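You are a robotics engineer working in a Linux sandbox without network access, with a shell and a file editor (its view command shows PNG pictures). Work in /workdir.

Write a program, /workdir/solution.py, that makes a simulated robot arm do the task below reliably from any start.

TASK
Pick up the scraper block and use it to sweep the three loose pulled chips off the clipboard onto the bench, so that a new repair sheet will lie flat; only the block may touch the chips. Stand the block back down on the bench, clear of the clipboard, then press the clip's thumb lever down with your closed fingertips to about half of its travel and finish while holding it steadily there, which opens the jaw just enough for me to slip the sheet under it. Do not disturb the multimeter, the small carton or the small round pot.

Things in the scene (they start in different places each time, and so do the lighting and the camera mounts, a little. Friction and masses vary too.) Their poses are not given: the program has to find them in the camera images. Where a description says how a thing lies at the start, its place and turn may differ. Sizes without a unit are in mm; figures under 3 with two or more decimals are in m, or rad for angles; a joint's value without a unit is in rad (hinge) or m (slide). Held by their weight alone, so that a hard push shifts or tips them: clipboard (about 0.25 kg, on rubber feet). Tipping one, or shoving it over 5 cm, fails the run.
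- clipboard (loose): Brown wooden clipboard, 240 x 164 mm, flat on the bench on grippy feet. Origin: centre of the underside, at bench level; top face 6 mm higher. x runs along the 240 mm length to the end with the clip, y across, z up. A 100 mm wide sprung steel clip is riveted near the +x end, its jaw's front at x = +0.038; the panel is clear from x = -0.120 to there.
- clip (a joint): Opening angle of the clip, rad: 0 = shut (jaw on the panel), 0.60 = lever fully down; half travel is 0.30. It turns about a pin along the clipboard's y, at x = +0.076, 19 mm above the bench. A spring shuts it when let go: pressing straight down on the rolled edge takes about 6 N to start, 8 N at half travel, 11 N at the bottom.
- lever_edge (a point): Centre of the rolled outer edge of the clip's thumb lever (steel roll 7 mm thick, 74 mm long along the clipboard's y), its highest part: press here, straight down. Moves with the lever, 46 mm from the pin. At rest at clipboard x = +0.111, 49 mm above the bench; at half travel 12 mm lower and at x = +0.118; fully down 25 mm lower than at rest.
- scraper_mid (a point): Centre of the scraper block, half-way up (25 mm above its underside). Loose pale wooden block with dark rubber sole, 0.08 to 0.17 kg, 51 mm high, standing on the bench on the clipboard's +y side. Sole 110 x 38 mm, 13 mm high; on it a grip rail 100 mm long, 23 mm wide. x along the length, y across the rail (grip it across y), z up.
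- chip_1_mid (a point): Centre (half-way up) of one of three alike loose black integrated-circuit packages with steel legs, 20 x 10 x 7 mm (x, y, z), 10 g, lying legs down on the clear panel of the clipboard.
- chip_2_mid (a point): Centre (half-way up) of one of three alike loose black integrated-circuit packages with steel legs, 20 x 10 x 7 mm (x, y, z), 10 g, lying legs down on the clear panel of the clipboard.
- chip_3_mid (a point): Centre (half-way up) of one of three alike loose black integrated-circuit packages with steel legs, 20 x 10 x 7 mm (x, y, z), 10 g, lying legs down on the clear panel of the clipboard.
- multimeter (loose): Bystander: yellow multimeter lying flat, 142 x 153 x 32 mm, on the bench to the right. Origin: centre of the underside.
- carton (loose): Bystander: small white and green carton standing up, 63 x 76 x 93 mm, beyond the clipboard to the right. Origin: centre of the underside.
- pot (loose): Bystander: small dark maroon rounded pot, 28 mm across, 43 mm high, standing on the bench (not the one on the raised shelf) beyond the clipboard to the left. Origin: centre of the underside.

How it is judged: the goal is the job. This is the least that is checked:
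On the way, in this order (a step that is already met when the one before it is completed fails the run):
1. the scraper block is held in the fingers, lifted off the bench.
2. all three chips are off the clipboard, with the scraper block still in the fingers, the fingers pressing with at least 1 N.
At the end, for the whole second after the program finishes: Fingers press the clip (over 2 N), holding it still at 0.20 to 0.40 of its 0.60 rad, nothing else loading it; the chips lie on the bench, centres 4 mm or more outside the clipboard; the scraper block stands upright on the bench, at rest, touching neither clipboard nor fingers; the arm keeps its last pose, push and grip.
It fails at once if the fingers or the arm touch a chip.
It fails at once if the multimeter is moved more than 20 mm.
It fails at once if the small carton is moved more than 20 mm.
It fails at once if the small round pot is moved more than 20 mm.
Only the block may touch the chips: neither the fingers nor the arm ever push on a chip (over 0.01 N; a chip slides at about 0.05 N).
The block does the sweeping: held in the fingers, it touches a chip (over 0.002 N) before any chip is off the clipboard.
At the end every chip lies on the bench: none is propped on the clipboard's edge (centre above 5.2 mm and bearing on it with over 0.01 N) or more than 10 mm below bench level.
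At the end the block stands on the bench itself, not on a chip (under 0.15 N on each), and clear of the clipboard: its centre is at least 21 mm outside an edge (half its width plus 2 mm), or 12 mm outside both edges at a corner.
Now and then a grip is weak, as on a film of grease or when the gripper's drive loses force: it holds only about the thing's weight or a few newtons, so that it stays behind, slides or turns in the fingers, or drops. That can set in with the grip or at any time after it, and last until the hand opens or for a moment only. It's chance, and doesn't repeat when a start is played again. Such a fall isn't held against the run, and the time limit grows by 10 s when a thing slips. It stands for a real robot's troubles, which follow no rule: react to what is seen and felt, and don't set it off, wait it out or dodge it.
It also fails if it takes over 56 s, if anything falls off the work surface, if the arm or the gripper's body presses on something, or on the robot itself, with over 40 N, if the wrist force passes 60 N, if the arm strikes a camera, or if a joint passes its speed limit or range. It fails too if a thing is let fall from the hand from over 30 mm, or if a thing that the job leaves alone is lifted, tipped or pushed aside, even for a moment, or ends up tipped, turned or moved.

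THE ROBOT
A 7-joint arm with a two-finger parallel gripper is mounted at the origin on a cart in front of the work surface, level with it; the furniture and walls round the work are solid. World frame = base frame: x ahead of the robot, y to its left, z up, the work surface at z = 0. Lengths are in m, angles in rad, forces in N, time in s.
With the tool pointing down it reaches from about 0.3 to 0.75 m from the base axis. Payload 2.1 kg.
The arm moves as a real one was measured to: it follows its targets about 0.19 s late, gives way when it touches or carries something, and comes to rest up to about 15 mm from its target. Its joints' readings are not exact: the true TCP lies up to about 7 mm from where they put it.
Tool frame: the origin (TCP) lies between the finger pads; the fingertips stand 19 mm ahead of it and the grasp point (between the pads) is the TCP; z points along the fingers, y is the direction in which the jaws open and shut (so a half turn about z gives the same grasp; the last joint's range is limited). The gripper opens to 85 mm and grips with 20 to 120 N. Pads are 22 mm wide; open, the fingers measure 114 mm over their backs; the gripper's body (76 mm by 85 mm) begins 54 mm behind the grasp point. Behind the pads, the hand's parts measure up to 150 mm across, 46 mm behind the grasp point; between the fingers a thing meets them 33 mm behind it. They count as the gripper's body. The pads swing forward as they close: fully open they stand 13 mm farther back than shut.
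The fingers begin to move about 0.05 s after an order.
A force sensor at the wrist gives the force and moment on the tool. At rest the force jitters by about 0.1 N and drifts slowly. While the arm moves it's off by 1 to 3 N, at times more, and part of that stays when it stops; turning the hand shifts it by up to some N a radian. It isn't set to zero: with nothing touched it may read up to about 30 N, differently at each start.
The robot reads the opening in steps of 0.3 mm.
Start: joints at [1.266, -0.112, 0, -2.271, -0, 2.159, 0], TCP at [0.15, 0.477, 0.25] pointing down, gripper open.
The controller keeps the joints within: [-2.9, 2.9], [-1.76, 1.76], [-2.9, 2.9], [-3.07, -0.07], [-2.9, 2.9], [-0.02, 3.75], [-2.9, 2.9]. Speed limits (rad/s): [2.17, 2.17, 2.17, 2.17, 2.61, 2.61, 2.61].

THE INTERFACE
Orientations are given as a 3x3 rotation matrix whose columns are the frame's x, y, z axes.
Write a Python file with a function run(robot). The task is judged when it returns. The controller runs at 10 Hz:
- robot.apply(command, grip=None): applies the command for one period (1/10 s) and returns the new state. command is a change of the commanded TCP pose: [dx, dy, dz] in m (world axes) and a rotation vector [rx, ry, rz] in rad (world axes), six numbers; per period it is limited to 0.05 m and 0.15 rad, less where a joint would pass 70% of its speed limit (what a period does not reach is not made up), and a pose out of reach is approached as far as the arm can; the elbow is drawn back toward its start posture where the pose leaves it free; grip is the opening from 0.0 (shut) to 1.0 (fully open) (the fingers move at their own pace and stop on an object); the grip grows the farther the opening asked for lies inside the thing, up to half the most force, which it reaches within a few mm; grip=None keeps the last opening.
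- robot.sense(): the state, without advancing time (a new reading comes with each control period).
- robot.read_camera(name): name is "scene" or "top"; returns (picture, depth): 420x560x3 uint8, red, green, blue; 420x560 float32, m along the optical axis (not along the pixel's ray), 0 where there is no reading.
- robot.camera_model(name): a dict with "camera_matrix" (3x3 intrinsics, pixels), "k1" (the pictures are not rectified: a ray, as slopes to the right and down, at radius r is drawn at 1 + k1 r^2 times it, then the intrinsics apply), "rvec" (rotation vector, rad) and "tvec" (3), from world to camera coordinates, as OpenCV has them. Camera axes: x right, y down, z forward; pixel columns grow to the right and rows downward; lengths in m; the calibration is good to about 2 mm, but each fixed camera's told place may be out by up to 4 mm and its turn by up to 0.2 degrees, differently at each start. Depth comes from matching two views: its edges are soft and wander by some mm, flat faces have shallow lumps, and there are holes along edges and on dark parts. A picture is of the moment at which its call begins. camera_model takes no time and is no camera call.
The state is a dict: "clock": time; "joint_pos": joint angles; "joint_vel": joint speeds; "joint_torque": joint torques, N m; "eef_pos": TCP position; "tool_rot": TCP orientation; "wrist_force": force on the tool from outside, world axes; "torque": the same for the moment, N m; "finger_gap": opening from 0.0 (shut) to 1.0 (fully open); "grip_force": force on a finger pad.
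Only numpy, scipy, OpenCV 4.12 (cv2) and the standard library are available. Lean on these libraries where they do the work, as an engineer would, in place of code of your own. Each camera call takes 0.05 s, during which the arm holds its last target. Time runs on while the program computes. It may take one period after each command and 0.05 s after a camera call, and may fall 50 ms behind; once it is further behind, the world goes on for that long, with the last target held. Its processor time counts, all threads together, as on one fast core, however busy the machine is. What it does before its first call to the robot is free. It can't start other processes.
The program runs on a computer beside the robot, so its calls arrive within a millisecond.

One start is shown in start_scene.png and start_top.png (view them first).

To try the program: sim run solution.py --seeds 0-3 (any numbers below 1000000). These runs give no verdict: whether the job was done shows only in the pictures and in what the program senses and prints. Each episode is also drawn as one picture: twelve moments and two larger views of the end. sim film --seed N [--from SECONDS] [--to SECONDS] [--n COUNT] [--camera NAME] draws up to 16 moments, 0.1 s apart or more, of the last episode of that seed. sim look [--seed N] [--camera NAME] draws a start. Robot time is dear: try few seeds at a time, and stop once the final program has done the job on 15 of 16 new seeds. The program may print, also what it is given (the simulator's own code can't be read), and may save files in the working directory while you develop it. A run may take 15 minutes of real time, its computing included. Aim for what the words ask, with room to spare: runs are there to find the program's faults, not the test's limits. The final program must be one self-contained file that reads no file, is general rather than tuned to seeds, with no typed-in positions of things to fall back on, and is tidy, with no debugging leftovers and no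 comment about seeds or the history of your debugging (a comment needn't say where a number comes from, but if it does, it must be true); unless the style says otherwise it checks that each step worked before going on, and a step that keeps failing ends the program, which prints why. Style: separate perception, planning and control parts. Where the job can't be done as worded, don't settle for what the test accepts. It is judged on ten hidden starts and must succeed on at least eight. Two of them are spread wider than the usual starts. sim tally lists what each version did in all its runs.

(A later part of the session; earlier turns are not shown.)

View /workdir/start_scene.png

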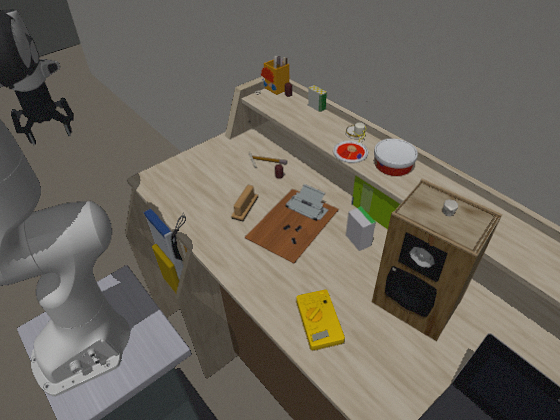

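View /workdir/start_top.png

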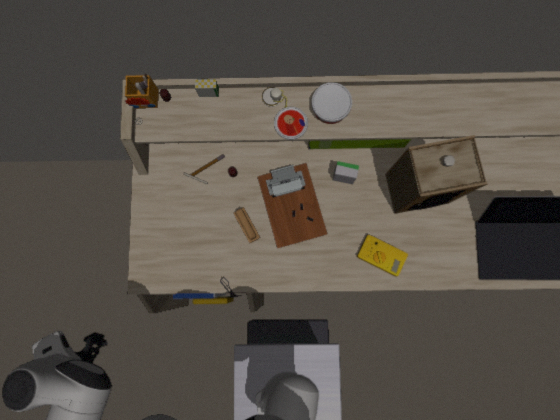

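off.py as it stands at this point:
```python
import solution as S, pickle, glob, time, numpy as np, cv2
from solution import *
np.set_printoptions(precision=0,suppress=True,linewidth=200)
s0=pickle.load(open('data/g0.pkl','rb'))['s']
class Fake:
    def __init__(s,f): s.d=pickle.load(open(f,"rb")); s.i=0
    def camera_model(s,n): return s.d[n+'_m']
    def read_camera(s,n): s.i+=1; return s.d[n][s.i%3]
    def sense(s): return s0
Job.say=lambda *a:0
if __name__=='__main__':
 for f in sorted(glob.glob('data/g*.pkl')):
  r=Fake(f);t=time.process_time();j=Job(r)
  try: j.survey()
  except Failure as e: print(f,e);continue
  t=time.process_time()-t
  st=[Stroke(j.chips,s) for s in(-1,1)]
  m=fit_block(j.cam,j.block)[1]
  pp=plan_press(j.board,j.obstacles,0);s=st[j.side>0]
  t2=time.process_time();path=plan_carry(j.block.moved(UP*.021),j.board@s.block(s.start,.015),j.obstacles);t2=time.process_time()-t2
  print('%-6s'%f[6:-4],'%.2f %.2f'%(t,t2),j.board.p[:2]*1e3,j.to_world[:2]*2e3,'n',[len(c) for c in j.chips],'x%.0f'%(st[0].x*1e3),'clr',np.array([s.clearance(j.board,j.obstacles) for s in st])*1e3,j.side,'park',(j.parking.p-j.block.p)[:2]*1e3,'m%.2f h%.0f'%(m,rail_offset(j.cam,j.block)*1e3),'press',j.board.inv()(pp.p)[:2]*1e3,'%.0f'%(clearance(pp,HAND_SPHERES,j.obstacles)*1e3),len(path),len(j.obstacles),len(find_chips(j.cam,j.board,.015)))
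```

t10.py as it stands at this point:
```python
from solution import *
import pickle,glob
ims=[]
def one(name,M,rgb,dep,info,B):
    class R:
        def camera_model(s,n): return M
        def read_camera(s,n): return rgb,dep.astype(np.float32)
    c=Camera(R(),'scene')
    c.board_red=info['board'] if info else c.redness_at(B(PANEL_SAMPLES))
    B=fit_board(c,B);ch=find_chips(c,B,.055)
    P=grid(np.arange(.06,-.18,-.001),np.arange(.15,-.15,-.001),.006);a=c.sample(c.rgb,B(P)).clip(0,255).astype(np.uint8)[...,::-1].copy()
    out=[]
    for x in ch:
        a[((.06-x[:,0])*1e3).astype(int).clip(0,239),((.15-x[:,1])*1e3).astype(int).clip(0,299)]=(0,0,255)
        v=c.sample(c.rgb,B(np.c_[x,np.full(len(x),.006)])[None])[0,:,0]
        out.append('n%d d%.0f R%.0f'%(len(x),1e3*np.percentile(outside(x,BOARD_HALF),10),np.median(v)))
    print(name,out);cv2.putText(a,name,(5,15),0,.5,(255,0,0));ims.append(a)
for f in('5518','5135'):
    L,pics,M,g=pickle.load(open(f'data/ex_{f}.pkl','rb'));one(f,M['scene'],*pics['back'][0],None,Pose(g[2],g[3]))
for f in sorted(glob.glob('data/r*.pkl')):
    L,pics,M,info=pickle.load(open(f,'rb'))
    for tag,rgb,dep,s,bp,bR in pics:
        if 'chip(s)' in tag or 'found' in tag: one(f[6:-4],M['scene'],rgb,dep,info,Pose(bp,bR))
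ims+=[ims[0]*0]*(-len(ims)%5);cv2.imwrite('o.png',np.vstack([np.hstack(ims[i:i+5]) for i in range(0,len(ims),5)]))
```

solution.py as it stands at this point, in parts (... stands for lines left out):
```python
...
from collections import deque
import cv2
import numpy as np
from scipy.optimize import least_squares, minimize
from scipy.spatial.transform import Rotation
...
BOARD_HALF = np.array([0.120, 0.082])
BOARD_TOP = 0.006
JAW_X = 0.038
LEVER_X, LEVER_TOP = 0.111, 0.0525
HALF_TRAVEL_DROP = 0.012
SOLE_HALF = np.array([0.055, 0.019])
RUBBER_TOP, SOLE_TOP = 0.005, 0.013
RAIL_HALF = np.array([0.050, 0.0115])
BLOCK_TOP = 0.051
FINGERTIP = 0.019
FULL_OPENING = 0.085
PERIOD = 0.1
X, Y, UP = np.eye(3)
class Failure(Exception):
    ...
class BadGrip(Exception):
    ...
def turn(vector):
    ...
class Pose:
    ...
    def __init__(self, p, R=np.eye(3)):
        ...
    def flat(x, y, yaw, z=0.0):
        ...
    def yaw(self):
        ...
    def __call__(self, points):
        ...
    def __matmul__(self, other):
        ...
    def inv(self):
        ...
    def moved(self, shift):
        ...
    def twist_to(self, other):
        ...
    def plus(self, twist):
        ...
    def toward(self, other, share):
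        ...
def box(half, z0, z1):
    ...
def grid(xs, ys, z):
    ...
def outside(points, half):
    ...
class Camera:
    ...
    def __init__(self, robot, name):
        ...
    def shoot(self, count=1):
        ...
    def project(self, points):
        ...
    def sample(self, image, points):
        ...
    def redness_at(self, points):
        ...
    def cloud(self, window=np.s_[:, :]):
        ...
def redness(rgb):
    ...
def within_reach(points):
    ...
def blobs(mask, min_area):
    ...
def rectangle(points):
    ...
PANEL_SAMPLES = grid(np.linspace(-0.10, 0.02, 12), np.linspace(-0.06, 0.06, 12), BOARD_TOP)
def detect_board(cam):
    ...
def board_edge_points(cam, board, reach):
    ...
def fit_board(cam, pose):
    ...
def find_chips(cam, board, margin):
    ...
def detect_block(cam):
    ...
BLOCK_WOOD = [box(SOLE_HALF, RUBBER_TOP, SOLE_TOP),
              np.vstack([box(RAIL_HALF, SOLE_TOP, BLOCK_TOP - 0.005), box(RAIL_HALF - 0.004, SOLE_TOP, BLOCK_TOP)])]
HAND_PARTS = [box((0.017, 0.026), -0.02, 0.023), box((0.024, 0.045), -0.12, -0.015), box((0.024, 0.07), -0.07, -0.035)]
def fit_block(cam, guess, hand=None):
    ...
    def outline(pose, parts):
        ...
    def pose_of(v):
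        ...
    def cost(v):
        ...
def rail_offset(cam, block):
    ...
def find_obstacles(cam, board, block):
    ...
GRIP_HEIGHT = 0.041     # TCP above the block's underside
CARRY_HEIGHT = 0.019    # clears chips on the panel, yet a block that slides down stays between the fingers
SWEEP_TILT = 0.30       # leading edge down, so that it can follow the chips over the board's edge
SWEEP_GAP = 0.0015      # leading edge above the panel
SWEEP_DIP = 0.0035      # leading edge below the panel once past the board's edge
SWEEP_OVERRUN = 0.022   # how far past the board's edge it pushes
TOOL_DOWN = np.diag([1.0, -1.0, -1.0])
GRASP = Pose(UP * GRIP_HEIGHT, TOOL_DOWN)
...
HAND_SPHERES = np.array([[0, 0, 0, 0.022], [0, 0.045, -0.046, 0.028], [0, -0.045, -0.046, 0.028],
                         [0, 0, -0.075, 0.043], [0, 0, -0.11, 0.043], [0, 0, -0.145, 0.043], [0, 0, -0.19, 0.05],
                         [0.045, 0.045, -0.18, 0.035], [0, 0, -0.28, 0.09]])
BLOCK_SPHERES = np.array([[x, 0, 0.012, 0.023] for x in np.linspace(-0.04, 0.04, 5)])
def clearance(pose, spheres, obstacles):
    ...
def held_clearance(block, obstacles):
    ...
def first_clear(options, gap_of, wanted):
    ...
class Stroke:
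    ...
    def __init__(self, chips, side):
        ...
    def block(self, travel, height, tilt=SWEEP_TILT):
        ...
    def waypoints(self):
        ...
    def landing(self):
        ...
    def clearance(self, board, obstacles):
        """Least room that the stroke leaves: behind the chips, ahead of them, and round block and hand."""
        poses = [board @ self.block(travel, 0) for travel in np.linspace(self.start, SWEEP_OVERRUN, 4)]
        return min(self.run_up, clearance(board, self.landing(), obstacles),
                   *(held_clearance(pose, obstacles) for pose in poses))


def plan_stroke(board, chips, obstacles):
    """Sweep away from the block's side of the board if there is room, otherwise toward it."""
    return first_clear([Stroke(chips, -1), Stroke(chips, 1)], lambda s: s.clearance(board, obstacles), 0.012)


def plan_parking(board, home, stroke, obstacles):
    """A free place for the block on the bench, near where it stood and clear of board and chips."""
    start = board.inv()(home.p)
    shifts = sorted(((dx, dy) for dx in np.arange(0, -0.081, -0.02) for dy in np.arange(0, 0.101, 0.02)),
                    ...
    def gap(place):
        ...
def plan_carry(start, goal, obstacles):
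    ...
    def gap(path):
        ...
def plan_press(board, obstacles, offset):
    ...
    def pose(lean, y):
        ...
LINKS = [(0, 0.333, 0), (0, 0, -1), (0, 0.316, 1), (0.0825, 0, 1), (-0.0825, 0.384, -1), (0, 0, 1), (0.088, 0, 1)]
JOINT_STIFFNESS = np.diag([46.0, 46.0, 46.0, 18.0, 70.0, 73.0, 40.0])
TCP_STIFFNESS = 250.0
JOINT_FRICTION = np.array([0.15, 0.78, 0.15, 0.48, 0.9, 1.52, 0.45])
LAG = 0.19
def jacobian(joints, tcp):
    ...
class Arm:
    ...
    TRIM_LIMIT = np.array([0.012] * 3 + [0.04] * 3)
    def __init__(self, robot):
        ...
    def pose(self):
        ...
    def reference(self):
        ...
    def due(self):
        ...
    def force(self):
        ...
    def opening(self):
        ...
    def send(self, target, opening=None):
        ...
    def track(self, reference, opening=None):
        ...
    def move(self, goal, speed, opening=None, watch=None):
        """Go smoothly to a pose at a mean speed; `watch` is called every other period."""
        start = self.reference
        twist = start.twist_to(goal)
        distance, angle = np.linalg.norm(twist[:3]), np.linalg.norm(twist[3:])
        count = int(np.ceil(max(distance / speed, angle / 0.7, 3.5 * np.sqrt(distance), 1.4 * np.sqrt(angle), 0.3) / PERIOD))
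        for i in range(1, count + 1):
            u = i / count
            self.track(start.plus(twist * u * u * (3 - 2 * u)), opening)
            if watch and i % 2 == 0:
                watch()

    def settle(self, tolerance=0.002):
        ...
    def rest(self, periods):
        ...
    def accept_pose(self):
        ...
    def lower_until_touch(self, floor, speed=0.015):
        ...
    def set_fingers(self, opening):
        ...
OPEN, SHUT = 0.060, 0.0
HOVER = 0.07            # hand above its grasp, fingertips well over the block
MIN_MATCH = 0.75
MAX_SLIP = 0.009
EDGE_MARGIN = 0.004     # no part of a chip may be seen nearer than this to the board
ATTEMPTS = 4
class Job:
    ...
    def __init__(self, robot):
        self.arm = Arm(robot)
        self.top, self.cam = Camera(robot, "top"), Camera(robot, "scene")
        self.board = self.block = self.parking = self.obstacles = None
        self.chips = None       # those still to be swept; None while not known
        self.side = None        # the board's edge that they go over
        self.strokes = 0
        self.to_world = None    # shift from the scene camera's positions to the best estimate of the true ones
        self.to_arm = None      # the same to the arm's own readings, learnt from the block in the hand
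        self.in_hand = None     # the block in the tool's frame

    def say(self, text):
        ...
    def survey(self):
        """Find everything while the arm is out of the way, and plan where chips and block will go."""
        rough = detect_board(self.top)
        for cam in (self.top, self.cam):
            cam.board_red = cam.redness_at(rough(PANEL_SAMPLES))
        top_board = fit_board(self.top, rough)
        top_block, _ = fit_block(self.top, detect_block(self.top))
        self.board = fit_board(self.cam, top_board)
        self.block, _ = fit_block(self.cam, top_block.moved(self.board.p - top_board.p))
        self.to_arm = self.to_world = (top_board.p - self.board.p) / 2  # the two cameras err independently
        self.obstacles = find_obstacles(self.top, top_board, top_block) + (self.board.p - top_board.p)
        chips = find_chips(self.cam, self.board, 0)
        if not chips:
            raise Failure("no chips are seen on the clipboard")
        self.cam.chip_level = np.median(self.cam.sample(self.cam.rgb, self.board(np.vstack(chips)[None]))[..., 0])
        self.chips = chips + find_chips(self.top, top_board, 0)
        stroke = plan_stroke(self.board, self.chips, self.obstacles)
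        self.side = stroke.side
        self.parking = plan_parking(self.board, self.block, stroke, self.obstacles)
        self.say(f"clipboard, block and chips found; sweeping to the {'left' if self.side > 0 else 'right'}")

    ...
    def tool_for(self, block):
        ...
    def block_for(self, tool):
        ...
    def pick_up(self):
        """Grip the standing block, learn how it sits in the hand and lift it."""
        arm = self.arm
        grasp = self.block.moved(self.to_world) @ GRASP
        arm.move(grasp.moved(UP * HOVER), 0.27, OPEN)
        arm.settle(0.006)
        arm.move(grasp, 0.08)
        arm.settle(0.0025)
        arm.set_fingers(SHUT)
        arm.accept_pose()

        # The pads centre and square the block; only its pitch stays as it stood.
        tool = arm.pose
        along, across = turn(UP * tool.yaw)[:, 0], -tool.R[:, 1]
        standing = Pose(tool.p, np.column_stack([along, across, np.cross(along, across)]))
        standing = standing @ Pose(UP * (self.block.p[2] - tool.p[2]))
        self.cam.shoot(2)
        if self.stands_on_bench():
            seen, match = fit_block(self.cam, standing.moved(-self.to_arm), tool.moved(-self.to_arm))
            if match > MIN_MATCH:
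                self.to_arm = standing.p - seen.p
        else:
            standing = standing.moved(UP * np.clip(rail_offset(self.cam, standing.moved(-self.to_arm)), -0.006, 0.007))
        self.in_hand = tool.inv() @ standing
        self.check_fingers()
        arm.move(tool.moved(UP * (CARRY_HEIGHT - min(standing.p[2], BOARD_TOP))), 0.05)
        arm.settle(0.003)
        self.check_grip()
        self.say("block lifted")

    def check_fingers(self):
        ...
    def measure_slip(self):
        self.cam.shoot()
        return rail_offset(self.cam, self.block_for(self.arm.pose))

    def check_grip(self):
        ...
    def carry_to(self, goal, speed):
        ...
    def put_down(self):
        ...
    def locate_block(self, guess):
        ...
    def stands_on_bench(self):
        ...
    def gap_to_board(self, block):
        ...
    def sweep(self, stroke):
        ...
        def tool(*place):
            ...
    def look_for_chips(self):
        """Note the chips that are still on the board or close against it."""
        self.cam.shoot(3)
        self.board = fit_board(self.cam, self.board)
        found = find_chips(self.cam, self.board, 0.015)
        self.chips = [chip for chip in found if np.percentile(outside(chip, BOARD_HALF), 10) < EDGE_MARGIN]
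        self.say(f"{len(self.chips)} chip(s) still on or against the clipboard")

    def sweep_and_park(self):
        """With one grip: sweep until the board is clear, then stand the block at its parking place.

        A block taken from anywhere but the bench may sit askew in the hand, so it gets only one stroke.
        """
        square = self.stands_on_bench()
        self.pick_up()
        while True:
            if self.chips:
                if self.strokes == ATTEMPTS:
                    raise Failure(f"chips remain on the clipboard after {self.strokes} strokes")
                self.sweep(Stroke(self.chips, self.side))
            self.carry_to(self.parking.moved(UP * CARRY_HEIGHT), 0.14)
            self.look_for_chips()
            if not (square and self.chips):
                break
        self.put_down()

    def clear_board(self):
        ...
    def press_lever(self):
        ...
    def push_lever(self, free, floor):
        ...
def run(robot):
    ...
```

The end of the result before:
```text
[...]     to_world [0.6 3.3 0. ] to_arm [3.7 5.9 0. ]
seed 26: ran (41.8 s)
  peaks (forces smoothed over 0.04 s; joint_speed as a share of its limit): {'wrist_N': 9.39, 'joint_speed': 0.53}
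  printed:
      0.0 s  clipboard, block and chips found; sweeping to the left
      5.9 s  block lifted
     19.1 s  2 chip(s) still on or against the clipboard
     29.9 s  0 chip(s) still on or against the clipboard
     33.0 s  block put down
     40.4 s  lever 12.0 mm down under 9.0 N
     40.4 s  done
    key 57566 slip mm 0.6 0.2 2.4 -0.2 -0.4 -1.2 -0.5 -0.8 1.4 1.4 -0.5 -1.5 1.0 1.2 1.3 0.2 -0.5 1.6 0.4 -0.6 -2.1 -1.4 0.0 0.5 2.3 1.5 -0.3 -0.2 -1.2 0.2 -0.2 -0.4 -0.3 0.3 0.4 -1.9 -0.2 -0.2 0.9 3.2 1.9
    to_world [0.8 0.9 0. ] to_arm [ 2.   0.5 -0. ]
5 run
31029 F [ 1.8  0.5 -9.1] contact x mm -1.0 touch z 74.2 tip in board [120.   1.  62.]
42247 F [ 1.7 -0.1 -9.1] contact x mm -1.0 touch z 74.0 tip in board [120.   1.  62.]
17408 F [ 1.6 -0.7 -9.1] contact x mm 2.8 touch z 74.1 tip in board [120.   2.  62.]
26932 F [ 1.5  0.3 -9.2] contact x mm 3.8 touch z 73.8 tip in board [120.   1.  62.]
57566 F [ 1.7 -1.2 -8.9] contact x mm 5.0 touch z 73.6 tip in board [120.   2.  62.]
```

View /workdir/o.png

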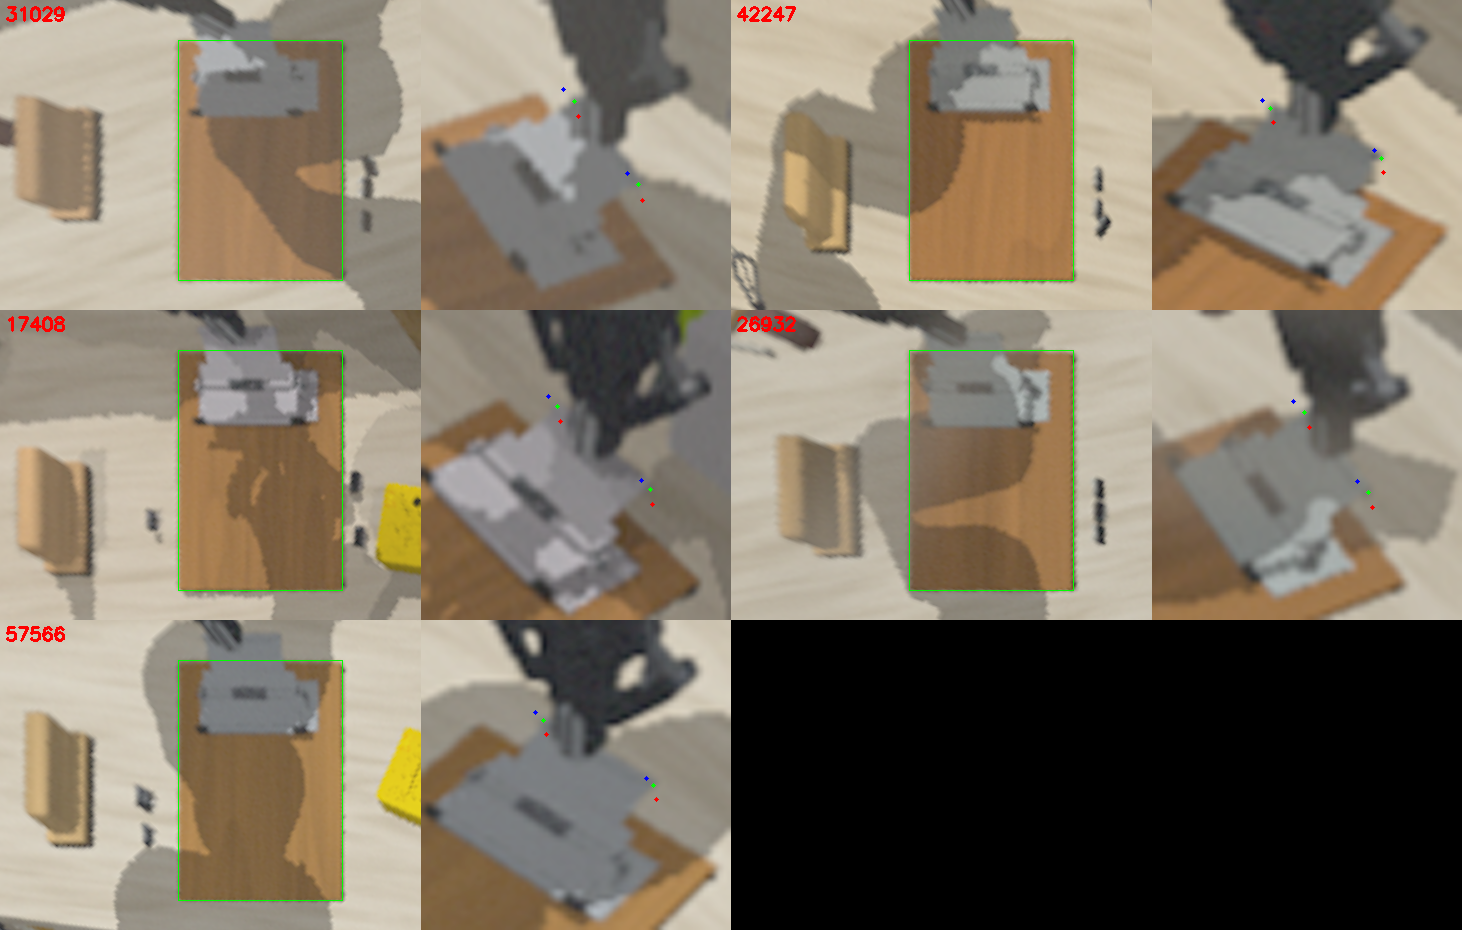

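```bash
cd /workdir; python3 - <<'E'
s=open('solution.py').read()
def rep(a,b):
    global s
    assert s.count(a)==1,a
    s=s.replace(a,b)
rep('''        count = int(np.ceil(max(distance / speed, angle / 0.7, 3.5 * np.sqrt(distance), 1.4 * np.sqrt(angle), 0.3) / PERIOD))
''','''        duration = max(distance / speed, angle / 0.7, 3.5 * np.sqrt(distance), 1.4 * np.sqrt(angle), 0.3)
        count = int(np.ceil(duration / PERIOD))
''')
rep('''def plan_stroke(board, chips, obstacles):
    """Sweep away from the block's side of the board if there is room, otherwise toward it."""
    return first_clear([Stroke(chips, -1), Stroke(chips, 1)], lambda s: s.clearance(board, obstacles), 0.012)
''','''def choose_side(board, chips, obstacles):
    """Sweep away from the block's side of the board if there is room, otherwise toward it."""
    return first_clear([-1, 1], lambda side: Stroke(chips, side).clearance(board, obstacles), 0.012)


def plan_stroke(chips, side):
    """The next stroke toward `side`; chips that the block cannot get behind go over the other edge first."""
    stranded = [chip for chip in chips if Stroke([chip], side).run_up < 0.004]
    return Stroke(stranded, -side) if stranded else Stroke(chips, side)
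''')
rep('''        stroke = plan_stroke(self.board, self.chips, self.obstacles)
        self.side = stroke.side
        self.parking = plan_parking(self.board, self.block, stroke, self.obstacles)
''','''        self.side = choose_side(self.board, self.chips, self.obstacles)
        self.parking = plan_parking(self.board, self.block, Stroke(self.chips, self.side), self.obstacles)
''')
rep("self.sweep(Stroke(self.chips, self.side))","self.sweep(plan_stroke(self.chips, self.side))")
rep('''        else:
            standing = standing.moved(UP * np.clip(rail_offset(self.cam, standing.moved(-self.to_arm)), -0.006, 0.007))
        self.in_hand = tool.inv() @ standing
''','''        self.in_hand = tool.inv() @ standing
        offset = rail_offset(self.cam, self.block_for(tool))
        self.slip_zero = offset - np.clip(offset, -0.003, 0.003)  # beyond the depth's noise: it stood on something
''')
rep("CARRY_HEIGHT - min(standing.p[2], BOARD_TOP)","CARRY_HEIGHT - self.block.p[2]")
rep("return rail_offset(self.cam, self.block_for(self.arm.pose))","return rail_offset(self.cam, self.block_for(self.arm.pose)) - self.slip_zero")
rep("# the block in the tool's frame\n","# the block in the tool's frame\n        self.slip_zero = 0.0\n")
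rep('''self.say(f"{len(self.chips)} chip(s) still on or against the clipboard")''','''self.say("chips are still on or against the clipboard" if self.chips else "the clipboard is clear")''')
open('solution.py','w').write(s)
E
rm patch.py; python3 off.py | wc -l; awk 'length>120{print FNR": "$0}' solution.py; sed -n '/^# =* CONTROL/,$p' solution.py
cat > t11.py <<'E'
import pickle,glob,numpy as np,cv2
ims=[]
for f in sorted(glob.glob('data/r*.pkl')):
    p=pickle.load(open(f,'rb'))[1];a,b=p[0][1],p[-1][1]
    g=lambda x:cv2.cvtColor(x,cv2.COLOR_RGB2GRAY)
    ims.append(cv2.resize(np.dstack([g(a),g(a),g(b)])[120:360,190:420],None,fx=1.7,fy=1.7))
    print(f,'board moved mm',((p[-1][4]-p[0][4])*1e3).round(1))
cv2.imwrite('o.png',np.vstack([np.hstack(ims[:4]),np.hstack(ims[4:8])]))
E
python3 t11.py
```

View /workdir/o.png

```text
28
# ==================================================================== CONTROL
# The arm's links (offset, length, twist in quarter turns), and a spring-and-friction model of its joints.
LINKS = [(0, 0.333, 0), (0, 0, -1), (0, 0.316, 1), (0.0825, 0, 1), (-0.0825, 0.384, -1), (0, 0, 1), (0.088, 0, 1)]
JOINT_STIFFNESS = np.diag([46.0, 46.0, 46.0, 18.0, 70.0, 73.0, 40.0])
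TCP_STIFFNESS = 250.0
JOINT_FRICTION = np.array([0.15, 0.78, 0.15, 0.48, 0.9, 1.52, 0.45])
LAG = 0.19


def jacobian(joints, tcp):
    frame, columns = Pose(np.zeros(3)), []
    for (offset, length, twist), angle in zip(LINKS, joints):
        frame = frame @ Pose(X * offset, turn(X * twist * np.pi / 2)) @ Pose(UP * length, turn(UP * angle))
        axis = frame.R[:, 2]
        columns.append(np.r_[np.cross(axis, tcp - frame.p), axis])
    return np.array(columns).T


class Arm:
    """Follows reference poses, making up for the joints' friction and for steady errors."""
    TRIM_LIMIT = np.array([0.012] * 3 + [0.04] * 3)

    def __init__(self, robot):
        self.robot = robot
        self.state = robot.sense()
        self.command = self.pose
        self.drive = np.zeros(7)  # share of each joint's friction that is being made up for, -1 to 1
        self.trim = np.zeros(6)
        self.history = deque(maxlen=4)
        self.accept_pose()

    @property
    def pose(self):
        return Pose(self.state["eef_pos"], self.state["tool_rot"])

    @property
    def reference(self):
        return self.history[-1][1]

    @property
    def due(self):
        """Where the arm should be by now, as it follows its references late."""
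        times, poses = zip(*self.history)
        place = np.interp(self.state["clock"] - LAG, times, range(len(times)))
        return poses[int(place)].toward(poses[int(np.ceil(place))], place % 1)

    @property
    def force(self):
        return np.asarray(self.state["wrist_force"])

    @property
    def opening(self):
        return self.state["finger_gap"] * FULL_OPENING

    def send(self, target, opening=None):
        """Command a pose for one period, without any correction."""
        twist = self.command.twist_to(target)
        twist /= max(1, np.linalg.norm(twist[:3]) / 0.05, np.linalg.norm(twist[3:]) / 0.15)
        self.command = self.command.plus(twist)
        self.state = self.robot.apply(twist, None if opening is None else opening / FULL_OPENING)

    def track(self, reference, opening=None):
        """Follow a reference pose for one period."""
        J = jacobian(self.state["joint_pos"], self.pose.p)
        advance = self.reference.twist_to(reference)
        error = self.pose.twist_to(self.due)
        error /= max(1, np.linalg.norm(error * [1, 1, 1, 0.26, 0.26, 0.1]) / 0.004)
        self.drive = np.clip(self.drive + np.linalg.pinv(J) @ (advance + 0.22 * error) / 0.001, -1, 1)
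        if np.linalg.norm(advance[:3]) < 0.008:
            self.trim = np.clip(self.trim + 0.07 * error, -self.TRIM_LIMIT, self.TRIM_LIMIT)
        stiffness = JOINT_STIFFNESS + TCP_STIFFNESS * J[:3].T @ J[:3]
        friction = J @ np.linalg.solve(stiffness, JOINT_FRICTION * self.drive)
        self.send(reference.plus(friction + self.trim + 0.3 * error), opening)
        self.history.append((self.state["clock"], reference))

    def move(self, goal, speed, opening=None, watch=None):
        """Go smoothly to a pose at a mean speed; `watch` is called every other period."""
        start = self.reference
        twist = start.twist_to(goal)
        distance, angle = np.linalg.norm(twist[:3]), np.linalg.norm(twist[3:])
        duration = max(distance / speed, angle / 0.7, 3.5 * np.sqrt(distance), 1.4 * np.sqrt(angle), 0.3)
        count = int(np.ceil(duration / PERIOD))
        for i in range(1, count + 1):
            u = i / count
            self.track(start.plus(twist * u * u * (3 - 2 * u)), opening)
            if watch and i % 2 == 0:
                watch()

    def settle(self, tolerance=0.002):
        """Let the arm reach its reference."""
        for i in range(8):
            before = self.pose.p
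            self.track(self.reference)
            error, motion = np.linalg.norm([self.pose.p - self.reference.p, self.pose.p - before], axis=1)
            if i and error < tolerance and motion < tolerance / 2:
                return
        if error > 0.012:
            raise Failure("the arm does not reach the pose asked of it")

    def rest(self, periods):
        """Keep the command as it is; returns the mean wrist force."""
        forces = []
        for _ in range(periods):
            self.send(self.command)
            forces.append(self.force)
        return np.mean(forces, axis=0)

    def accept_pose(self):
        """Take the present pose as the reference, as after a contact."""
        self.history.clear()
        self.history.append((self.state["clock"], self.pose))

    def lower_until_touch(self, floor, speed=0.015):
        """Go down until something is felt or the TCP is at height `floor`; returns whether it touched."""
        free = deque([self.force[2]], maxlen=6)
        trims = deque([self.trim], maxlen=2)
        while self.pose.p[2] > floor:
            height = self.pose.p[2]
            self.track(self.reference.moved(-UP * speed * PERIOD))
            load = self.force[2] - np.median(free)
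            stalled = height - self.pose.p[2] < 0.4 * speed * PERIOD
            behind = self.pose.p[2] - self.due.p[2]
            if load > 4 or (stalled and (load > 1.5 or behind > 0.008)):
                self.trim = trims[0]
                self.accept_pose()
                return True
            if load < 1.0:
                free.append(self.force[2])
            trims.append(self.trim)
        self.accept_pose()
        return False

    def set_fingers(self, opening):
        """Work the fingers, the arm keeping still, until they stop."""
        for i in range(14):
            before = self.opening
            self.track(self.reference, opening)
            if i and abs(self.opening - before) < 0.0005:
                break


# ==================================================================== THE JOB
OPEN, SHUT = 0.060, 0.0
HOVER = 0.07            # hand above its grasp, fingertips well over the block
MIN_MATCH = 0.75
MAX_SLIP = 0.009
EDGE_MARGIN = 0.004     # no part of a chip may be seen nearer than this to the board
ATTEMPTS = 4


class Job:
    """The steps of the task, each one checked. The things' poses are kept as the scene camera sees them."""

    def __init__(self, robot):
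        self.arm = Arm(robot)
        self.top, self.cam = Camera(robot, "top"), Camera(robot, "scene")
        self.board = self.block = self.parking = self.obstacles = None
        self.chips = None       # those still to be swept; None while not known
        self.side = None        # the board's edge that they go over
        self.strokes = 0
        self.to_world = None    # shift from the scene camera's positions to the best estimate of the true ones
        self.to_arm = None      # the same to the arm's own readings, learnt from the block in the hand
        self.in_hand = None     # the block in the tool's frame
        self.slip_zero = 0.0

    def say(self, text):
        print(f"{self.arm.state['clock']:5.1f} s  {text}")

    def survey(self):
        """Find everything while the arm is out of the way, and plan where chips and block will go."""
        rough = detect_board(self.top)
        for cam in (self.top, self.cam):
            cam.board_red = cam.redness_at(rough(PANEL_SAMPLES))
        top_board = fit_board(self.top, rough)
        top_block, _ = fit_block(self.top, detect_block(self.top))
        self.board = fit_board(self.cam, top_board)
        self.block, _ = fit_block(self.cam, top_block.moved(self.board.p - top_board.p))
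        self.to_arm = self.to_world = (top_board.p - self.board.p) / 2  # the two cameras err independently
        self.obstacles = find_obstacles(self.top, top_board, top_block) + (self.board.p - top_board.p)
        chips = find_chips(self.cam, self.board, 0)
        if not chips:
            raise Failure("no chips are seen on the clipboard")
        self.cam.chip_level = np.median(self.cam.sample(self.cam.rgb, self.board(np.vstack(chips)[None]))[..., 0])
        self.chips = chips + find_chips(self.top, top_board, 0)
        self.side = choose_side(self.board, self.chips, self.obstacles)
        self.parking = plan_parking(self.board, self.block, Stroke(self.chips, self.side), self.obstacles)
        self.say(f"clipboard, block and chips found; sweeping to the {'left' if self.side > 0 else 'right'}")

    # ------------------------------------------------------------ holding the block
    def tool_for(self, block):
        return block.moved(self.to_arm) @ self.in_hand.inv()

    def block_for(self, tool):
        return (tool @ self.in_hand).moved(-self.to_arm)

    def pick_up(self):
        """Grip the standing block, learn how it sits in the hand and lift it."""
        arm = self.arm
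        grasp = self.block.moved(self.to_world) @ GRASP
        arm.move(grasp.moved(UP * HOVER), 0.27, OPEN)
        arm.settle(0.006)
        arm.move(grasp, 0.08)
        arm.settle(0.0025)
        arm.set_fingers(SHUT)
        arm.accept_pose()

        # The pads centre and square the block; only its pitch stays as it stood.
        tool = arm.pose
        along, across = turn(UP * tool.yaw)[:, 0], -tool.R[:, 1]
        standing = Pose(tool.p, np.column_stack([along, across, np.cross(along, across)]))
        standing = standing @ Pose(UP * (self.block.p[2] - tool.p[2]))
        self.cam.shoot(2)
        if self.stands_on_bench():
            seen, match = fit_block(self.cam, standing.moved(-self.to_arm), tool.moved(-self.to_arm))
            if match > MIN_MATCH:
                self.to_arm = standing.p - seen.p
        self.in_hand = tool.inv() @ standing
        offset = rail_offset(self.cam, self.block_for(tool))
        self.slip_zero = offset - np.clip(offset, -0.003, 0.003)  # beyond the depth's noise: it stood on something
        self.check_fingers()
        arm.move(tool.moved(UP * (CARRY_HEIGHT - self.block.p[2])), 0.05)
        arm.settle(0.003)
        self.check_grip()
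        self.say("block lifted")

    def check_fingers(self):
        if abs(self.arm.opening - 2 * RAIL_HALF[1]) > 0.005:
            raise BadGrip(f"the fingers are {self.arm.opening * 1000:.0f} mm apart")
        if self.arm.state["grip_force"] < 15:
            raise BadGrip(f"the fingers press with only {self.arm.state['grip_force']:.0f} N")

    def measure_slip(self):
        self.cam.shoot()
        return rail_offset(self.cam, self.block_for(self.arm.pose)) - self.slip_zero

    def check_grip(self):
        """Feel and see that the block is where it was gripped; a doubtful picture is taken again."""
        self.check_fingers()
        if abs(self.measure_slip()) > MAX_SLIP and abs(slip := self.measure_slip()) > MAX_SLIP:
            raise BadGrip(f"the block has moved {slip * 1000:+.0f} mm in the fingers")

    def carry_to(self, goal, speed):
        for block in plan_carry(self.block_for(self.arm.reference), goal, self.obstacles):
            self.arm.move(self.tool_for(block), speed, watch=self.check_grip)
        self.arm.settle(0.004)
        self.check_grip()

    def put_down(self):
        """Stand the block on what is under it, let go, rise and find it again."""
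        arm = self.arm
        held = self.block_for(arm.reference)
        support = BOARD_TOP if outside(self.board.inv()(held.p), BOARD_HALF) < 0.008 else 0
        rest = Pose.flat(*held.p[:2], held.yaw, support)
        if arm.opening > RAIL_HALF[1]:  # otherwise the block has already left the fingers
            if held.R[2, 2] < np.cos(0.05):
                arm.move(self.tool_for(rest.moved(UP * 0.007)), 0.05)
                arm.settle(0.005)
            arm.lower_until_touch(self.tool_for(rest).p[2] - 0.003, 0.02)
            arm.set_fingers(OPEN)
        arm.move(self.tool_for(rest).moved(UP * HOVER), 0.12)
        arm.settle(0.006)
        self.locate_block(rest)
        self.say("block put down")

    def locate_block(self, guess):
        """Find the block, which should stand near `guess`, and check that it is upright."""
        self.cam.shoot(2)
        self.board = fit_board(self.cam, self.board)
        for shift in (0 * X, 0.025 * Y, -0.025 * Y, 0.03 * X, -0.03 * X, 0.06 * Y, -0.06 * Y):
            self.block, match = fit_block(self.cam, guess @ Pose(shift))
            if match > MIN_MATCH and abs(rail_offset(self.cam, self.block)) < 0.011:
                return
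        raise Failure("the block does not stand upright where it was let go")

    def stands_on_bench(self):
        return self.gap_to_board(self.block) > 0.005

    def gap_to_board(self, block):
        sole = grid(np.linspace(-1, 1, 7) * SOLE_HALF[0], np.linspace(-1, 1, 3) * SOLE_HALF[1], 0.0)
        return outside((self.board.inv() @ block)(sole), BOARD_HALF).min()

    # --------------------------------------------------------------------- sweeping
    def sweep(self, stroke):
        """Feel for the panel behind the chips, then push them over the edge and rise."""
        arm = self.arm

        def tool(*place):
            return self.tool_for(self.board @ stroke.block(*place))

        self.carry_to(self.board @ stroke.block(stroke.start, CARRY_HEIGHT - BOARD_TOP, 0), 0.10)
        arm.move(tool(stroke.start, 0.011), 0.05)
        arm.settle(0.005)
        expected = tool(stroke.start, 0).p[2]
        touched = arm.lower_until_touch(expected - 0.006)
        panel = arm.pose.p[2] - expected
        if not touched or abs(panel) > 0.004:
            raise BadGrip(f"the block met the panel {panel * 1000:+.0f} mm from the expected height")
        arm.move(tool(stroke.start, panel + SWEEP_GAP), 0.02)
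        arm.settle(0.0015)
        free, relief = arm.rest(2), 0.0
        for travel, height in stroke.waypoints():
            arm.track(tool(travel, panel + height + relief))
            self.check_fingers()
            load = arm.force - free
            if np.linalg.norm(load[:2]) > 8:
                self.say("the block meets resistance: stroke cut short")
                arm.accept_pose()
                break
            relief = np.clip(relief + np.clip(0.0003 * (load[2] - 2.5), -0.0002, 0.001), 0, 0.006)
        else:
            for _ in range(2):
                arm.track(arm.reference)
        self.chips = None
        self.strokes += 1
        arm.move(tool(travel - 0.003, 0.008), 0.05)
        arm.move(tool(travel - 0.003, CARRY_HEIGHT - BOARD_TOP, 0), 0.05)
        arm.settle(0.006)
        self.check_grip()

    def look_for_chips(self):
        """Note the chips that are still on the board or close against it."""
        self.cam.shoot(3)
        self.board = fit_board(self.cam, self.board)
        found = find_chips(self.cam, self.board, 0.015)
        self.chips = [chip for chip in found if np.percentile(outside(chip, BOARD_HALF), 10) < EDGE_MARGIN]
        self.say("chips are still on or against the clipboard" if self.chips else "the clipboard is clear")

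    def sweep_and_park(self):
        """With one grip: sweep until the board is clear, then stand the block at its parking place.

        A block taken from anywhere but the bench may sit askew in the hand, so it gets only one stroke.
        """
        square = self.stands_on_bench()
        self.pick_up()
        while True:
            if self.chips:
                if self.strokes == ATTEMPTS:
                    raise Failure(f"chips remain on the clipboard after {self.strokes} strokes")
                self.sweep(plan_stroke(self.chips, self.side))
            self.carry_to(self.parking.moved(UP * CARRY_HEIGHT), 0.14)
            self.look_for_chips()
            if not (square and self.chips):
                break
        self.put_down()

    def clear_board(self):
        """Get the chips off and the block parked, gripping anew whenever the grip goes bad."""
        for _ in range(ATTEMPTS + 1):
            try:
                self.sweep_and_park()
                if not self.chips and self.gap_to_board(self.block) > 0.015:
                    return
            except BadGrip as trouble:
                self.say(f"gripping anew: {trouble}")
                self.arm.accept_pose()
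                self.arm.settle(0.005)
                self.put_down()
        raise Failure("the block cannot be held long enough to finish the sweeping")

    # --------------------------------------------------------------------- pressing
    def press_lever(self):
        """Press the lever down by the height that makes half its travel, and keep it there."""
        arm = self.arm
        for offset in (0, -0.006, 0.006):
            touch = plan_press(self.board, self.obstacles, offset).moved(self.to_world)
            arm.move(touch.moved(UP * 0.04), 0.2, SHUT)
            arm.move(touch.moved(UP * 0.016), 0.06)
            arm.settle()
            free = arm.rest(3)
            floor = touch.p[2] - 0.009
            if arm.lower_until_touch(floor) and self.push_lever(free, floor):
                return
            self.say("the lever was not pressed properly")
            arm.accept_pose()
            arm.move(touch.moved(UP * 0.04), 0.06)
        raise Failure("the lever cannot be held at half travel")

    def push_lever(self, free, floor):
        """From first touch, push straight down; returns whether the lever is held still at half travel."""
        arm = self.arm
        top = arm.pose.p[2]
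        for _ in range(60):
            if (arm.force - free)[2] < 3:  # the spring has not yet given way
                top = max(arm.pose.p[2], floor)
            remaining = HALF_TRAVEL_DROP - (top - arm.pose.p[2])
            if remaining < 0.0007 or np.linalg.norm(arm.force - free) > 16:
                break
            arm.send(arm.command.moved(-UP * np.clip(0.25 * remaining, 0.0005, 0.0016)))
        arm.rest(4)
        before = arm.pose.p
        load = (arm.rest(6) - free)[2]
        drop = top - arm.pose.p[2]
        self.say(f"lever {drop * 1000:.1f} mm down under {load:.1f} N")
        return abs(drop - HALF_TRAVEL_DROP) < 0.0025 and 4.5 < load < 13 and np.linalg.norm(arm.pose.p - before) < 0.001


def run(robot):
    job = Job(robot)
    try:
        job.survey()
        job.clear_board()
        job.press_lever()
        job.say("done")
    except Failure as reason:
        job.say(f"stopped: {reason}")
data/r17408.pkl board moved mm [-0.1 -0.1  0. ]
data/r17540.pkl board moved mm [0. 0. 0.]
data/r26932.pkl board moved mm [0.1 0.  0. ]
data/r31029.pkl board moved mm [-0.2 -0.1  0. ]
data/r42247.pkl board moved mm [ 0. -0.  0.]
data/r45437.pkl board moved mm [ 0. -0.  0.]
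data/r57566.pkl board moved mm [0.1 0.1 0. ]
data/r70237.pkl board moved mm [0.1 0.1 0. ]
```

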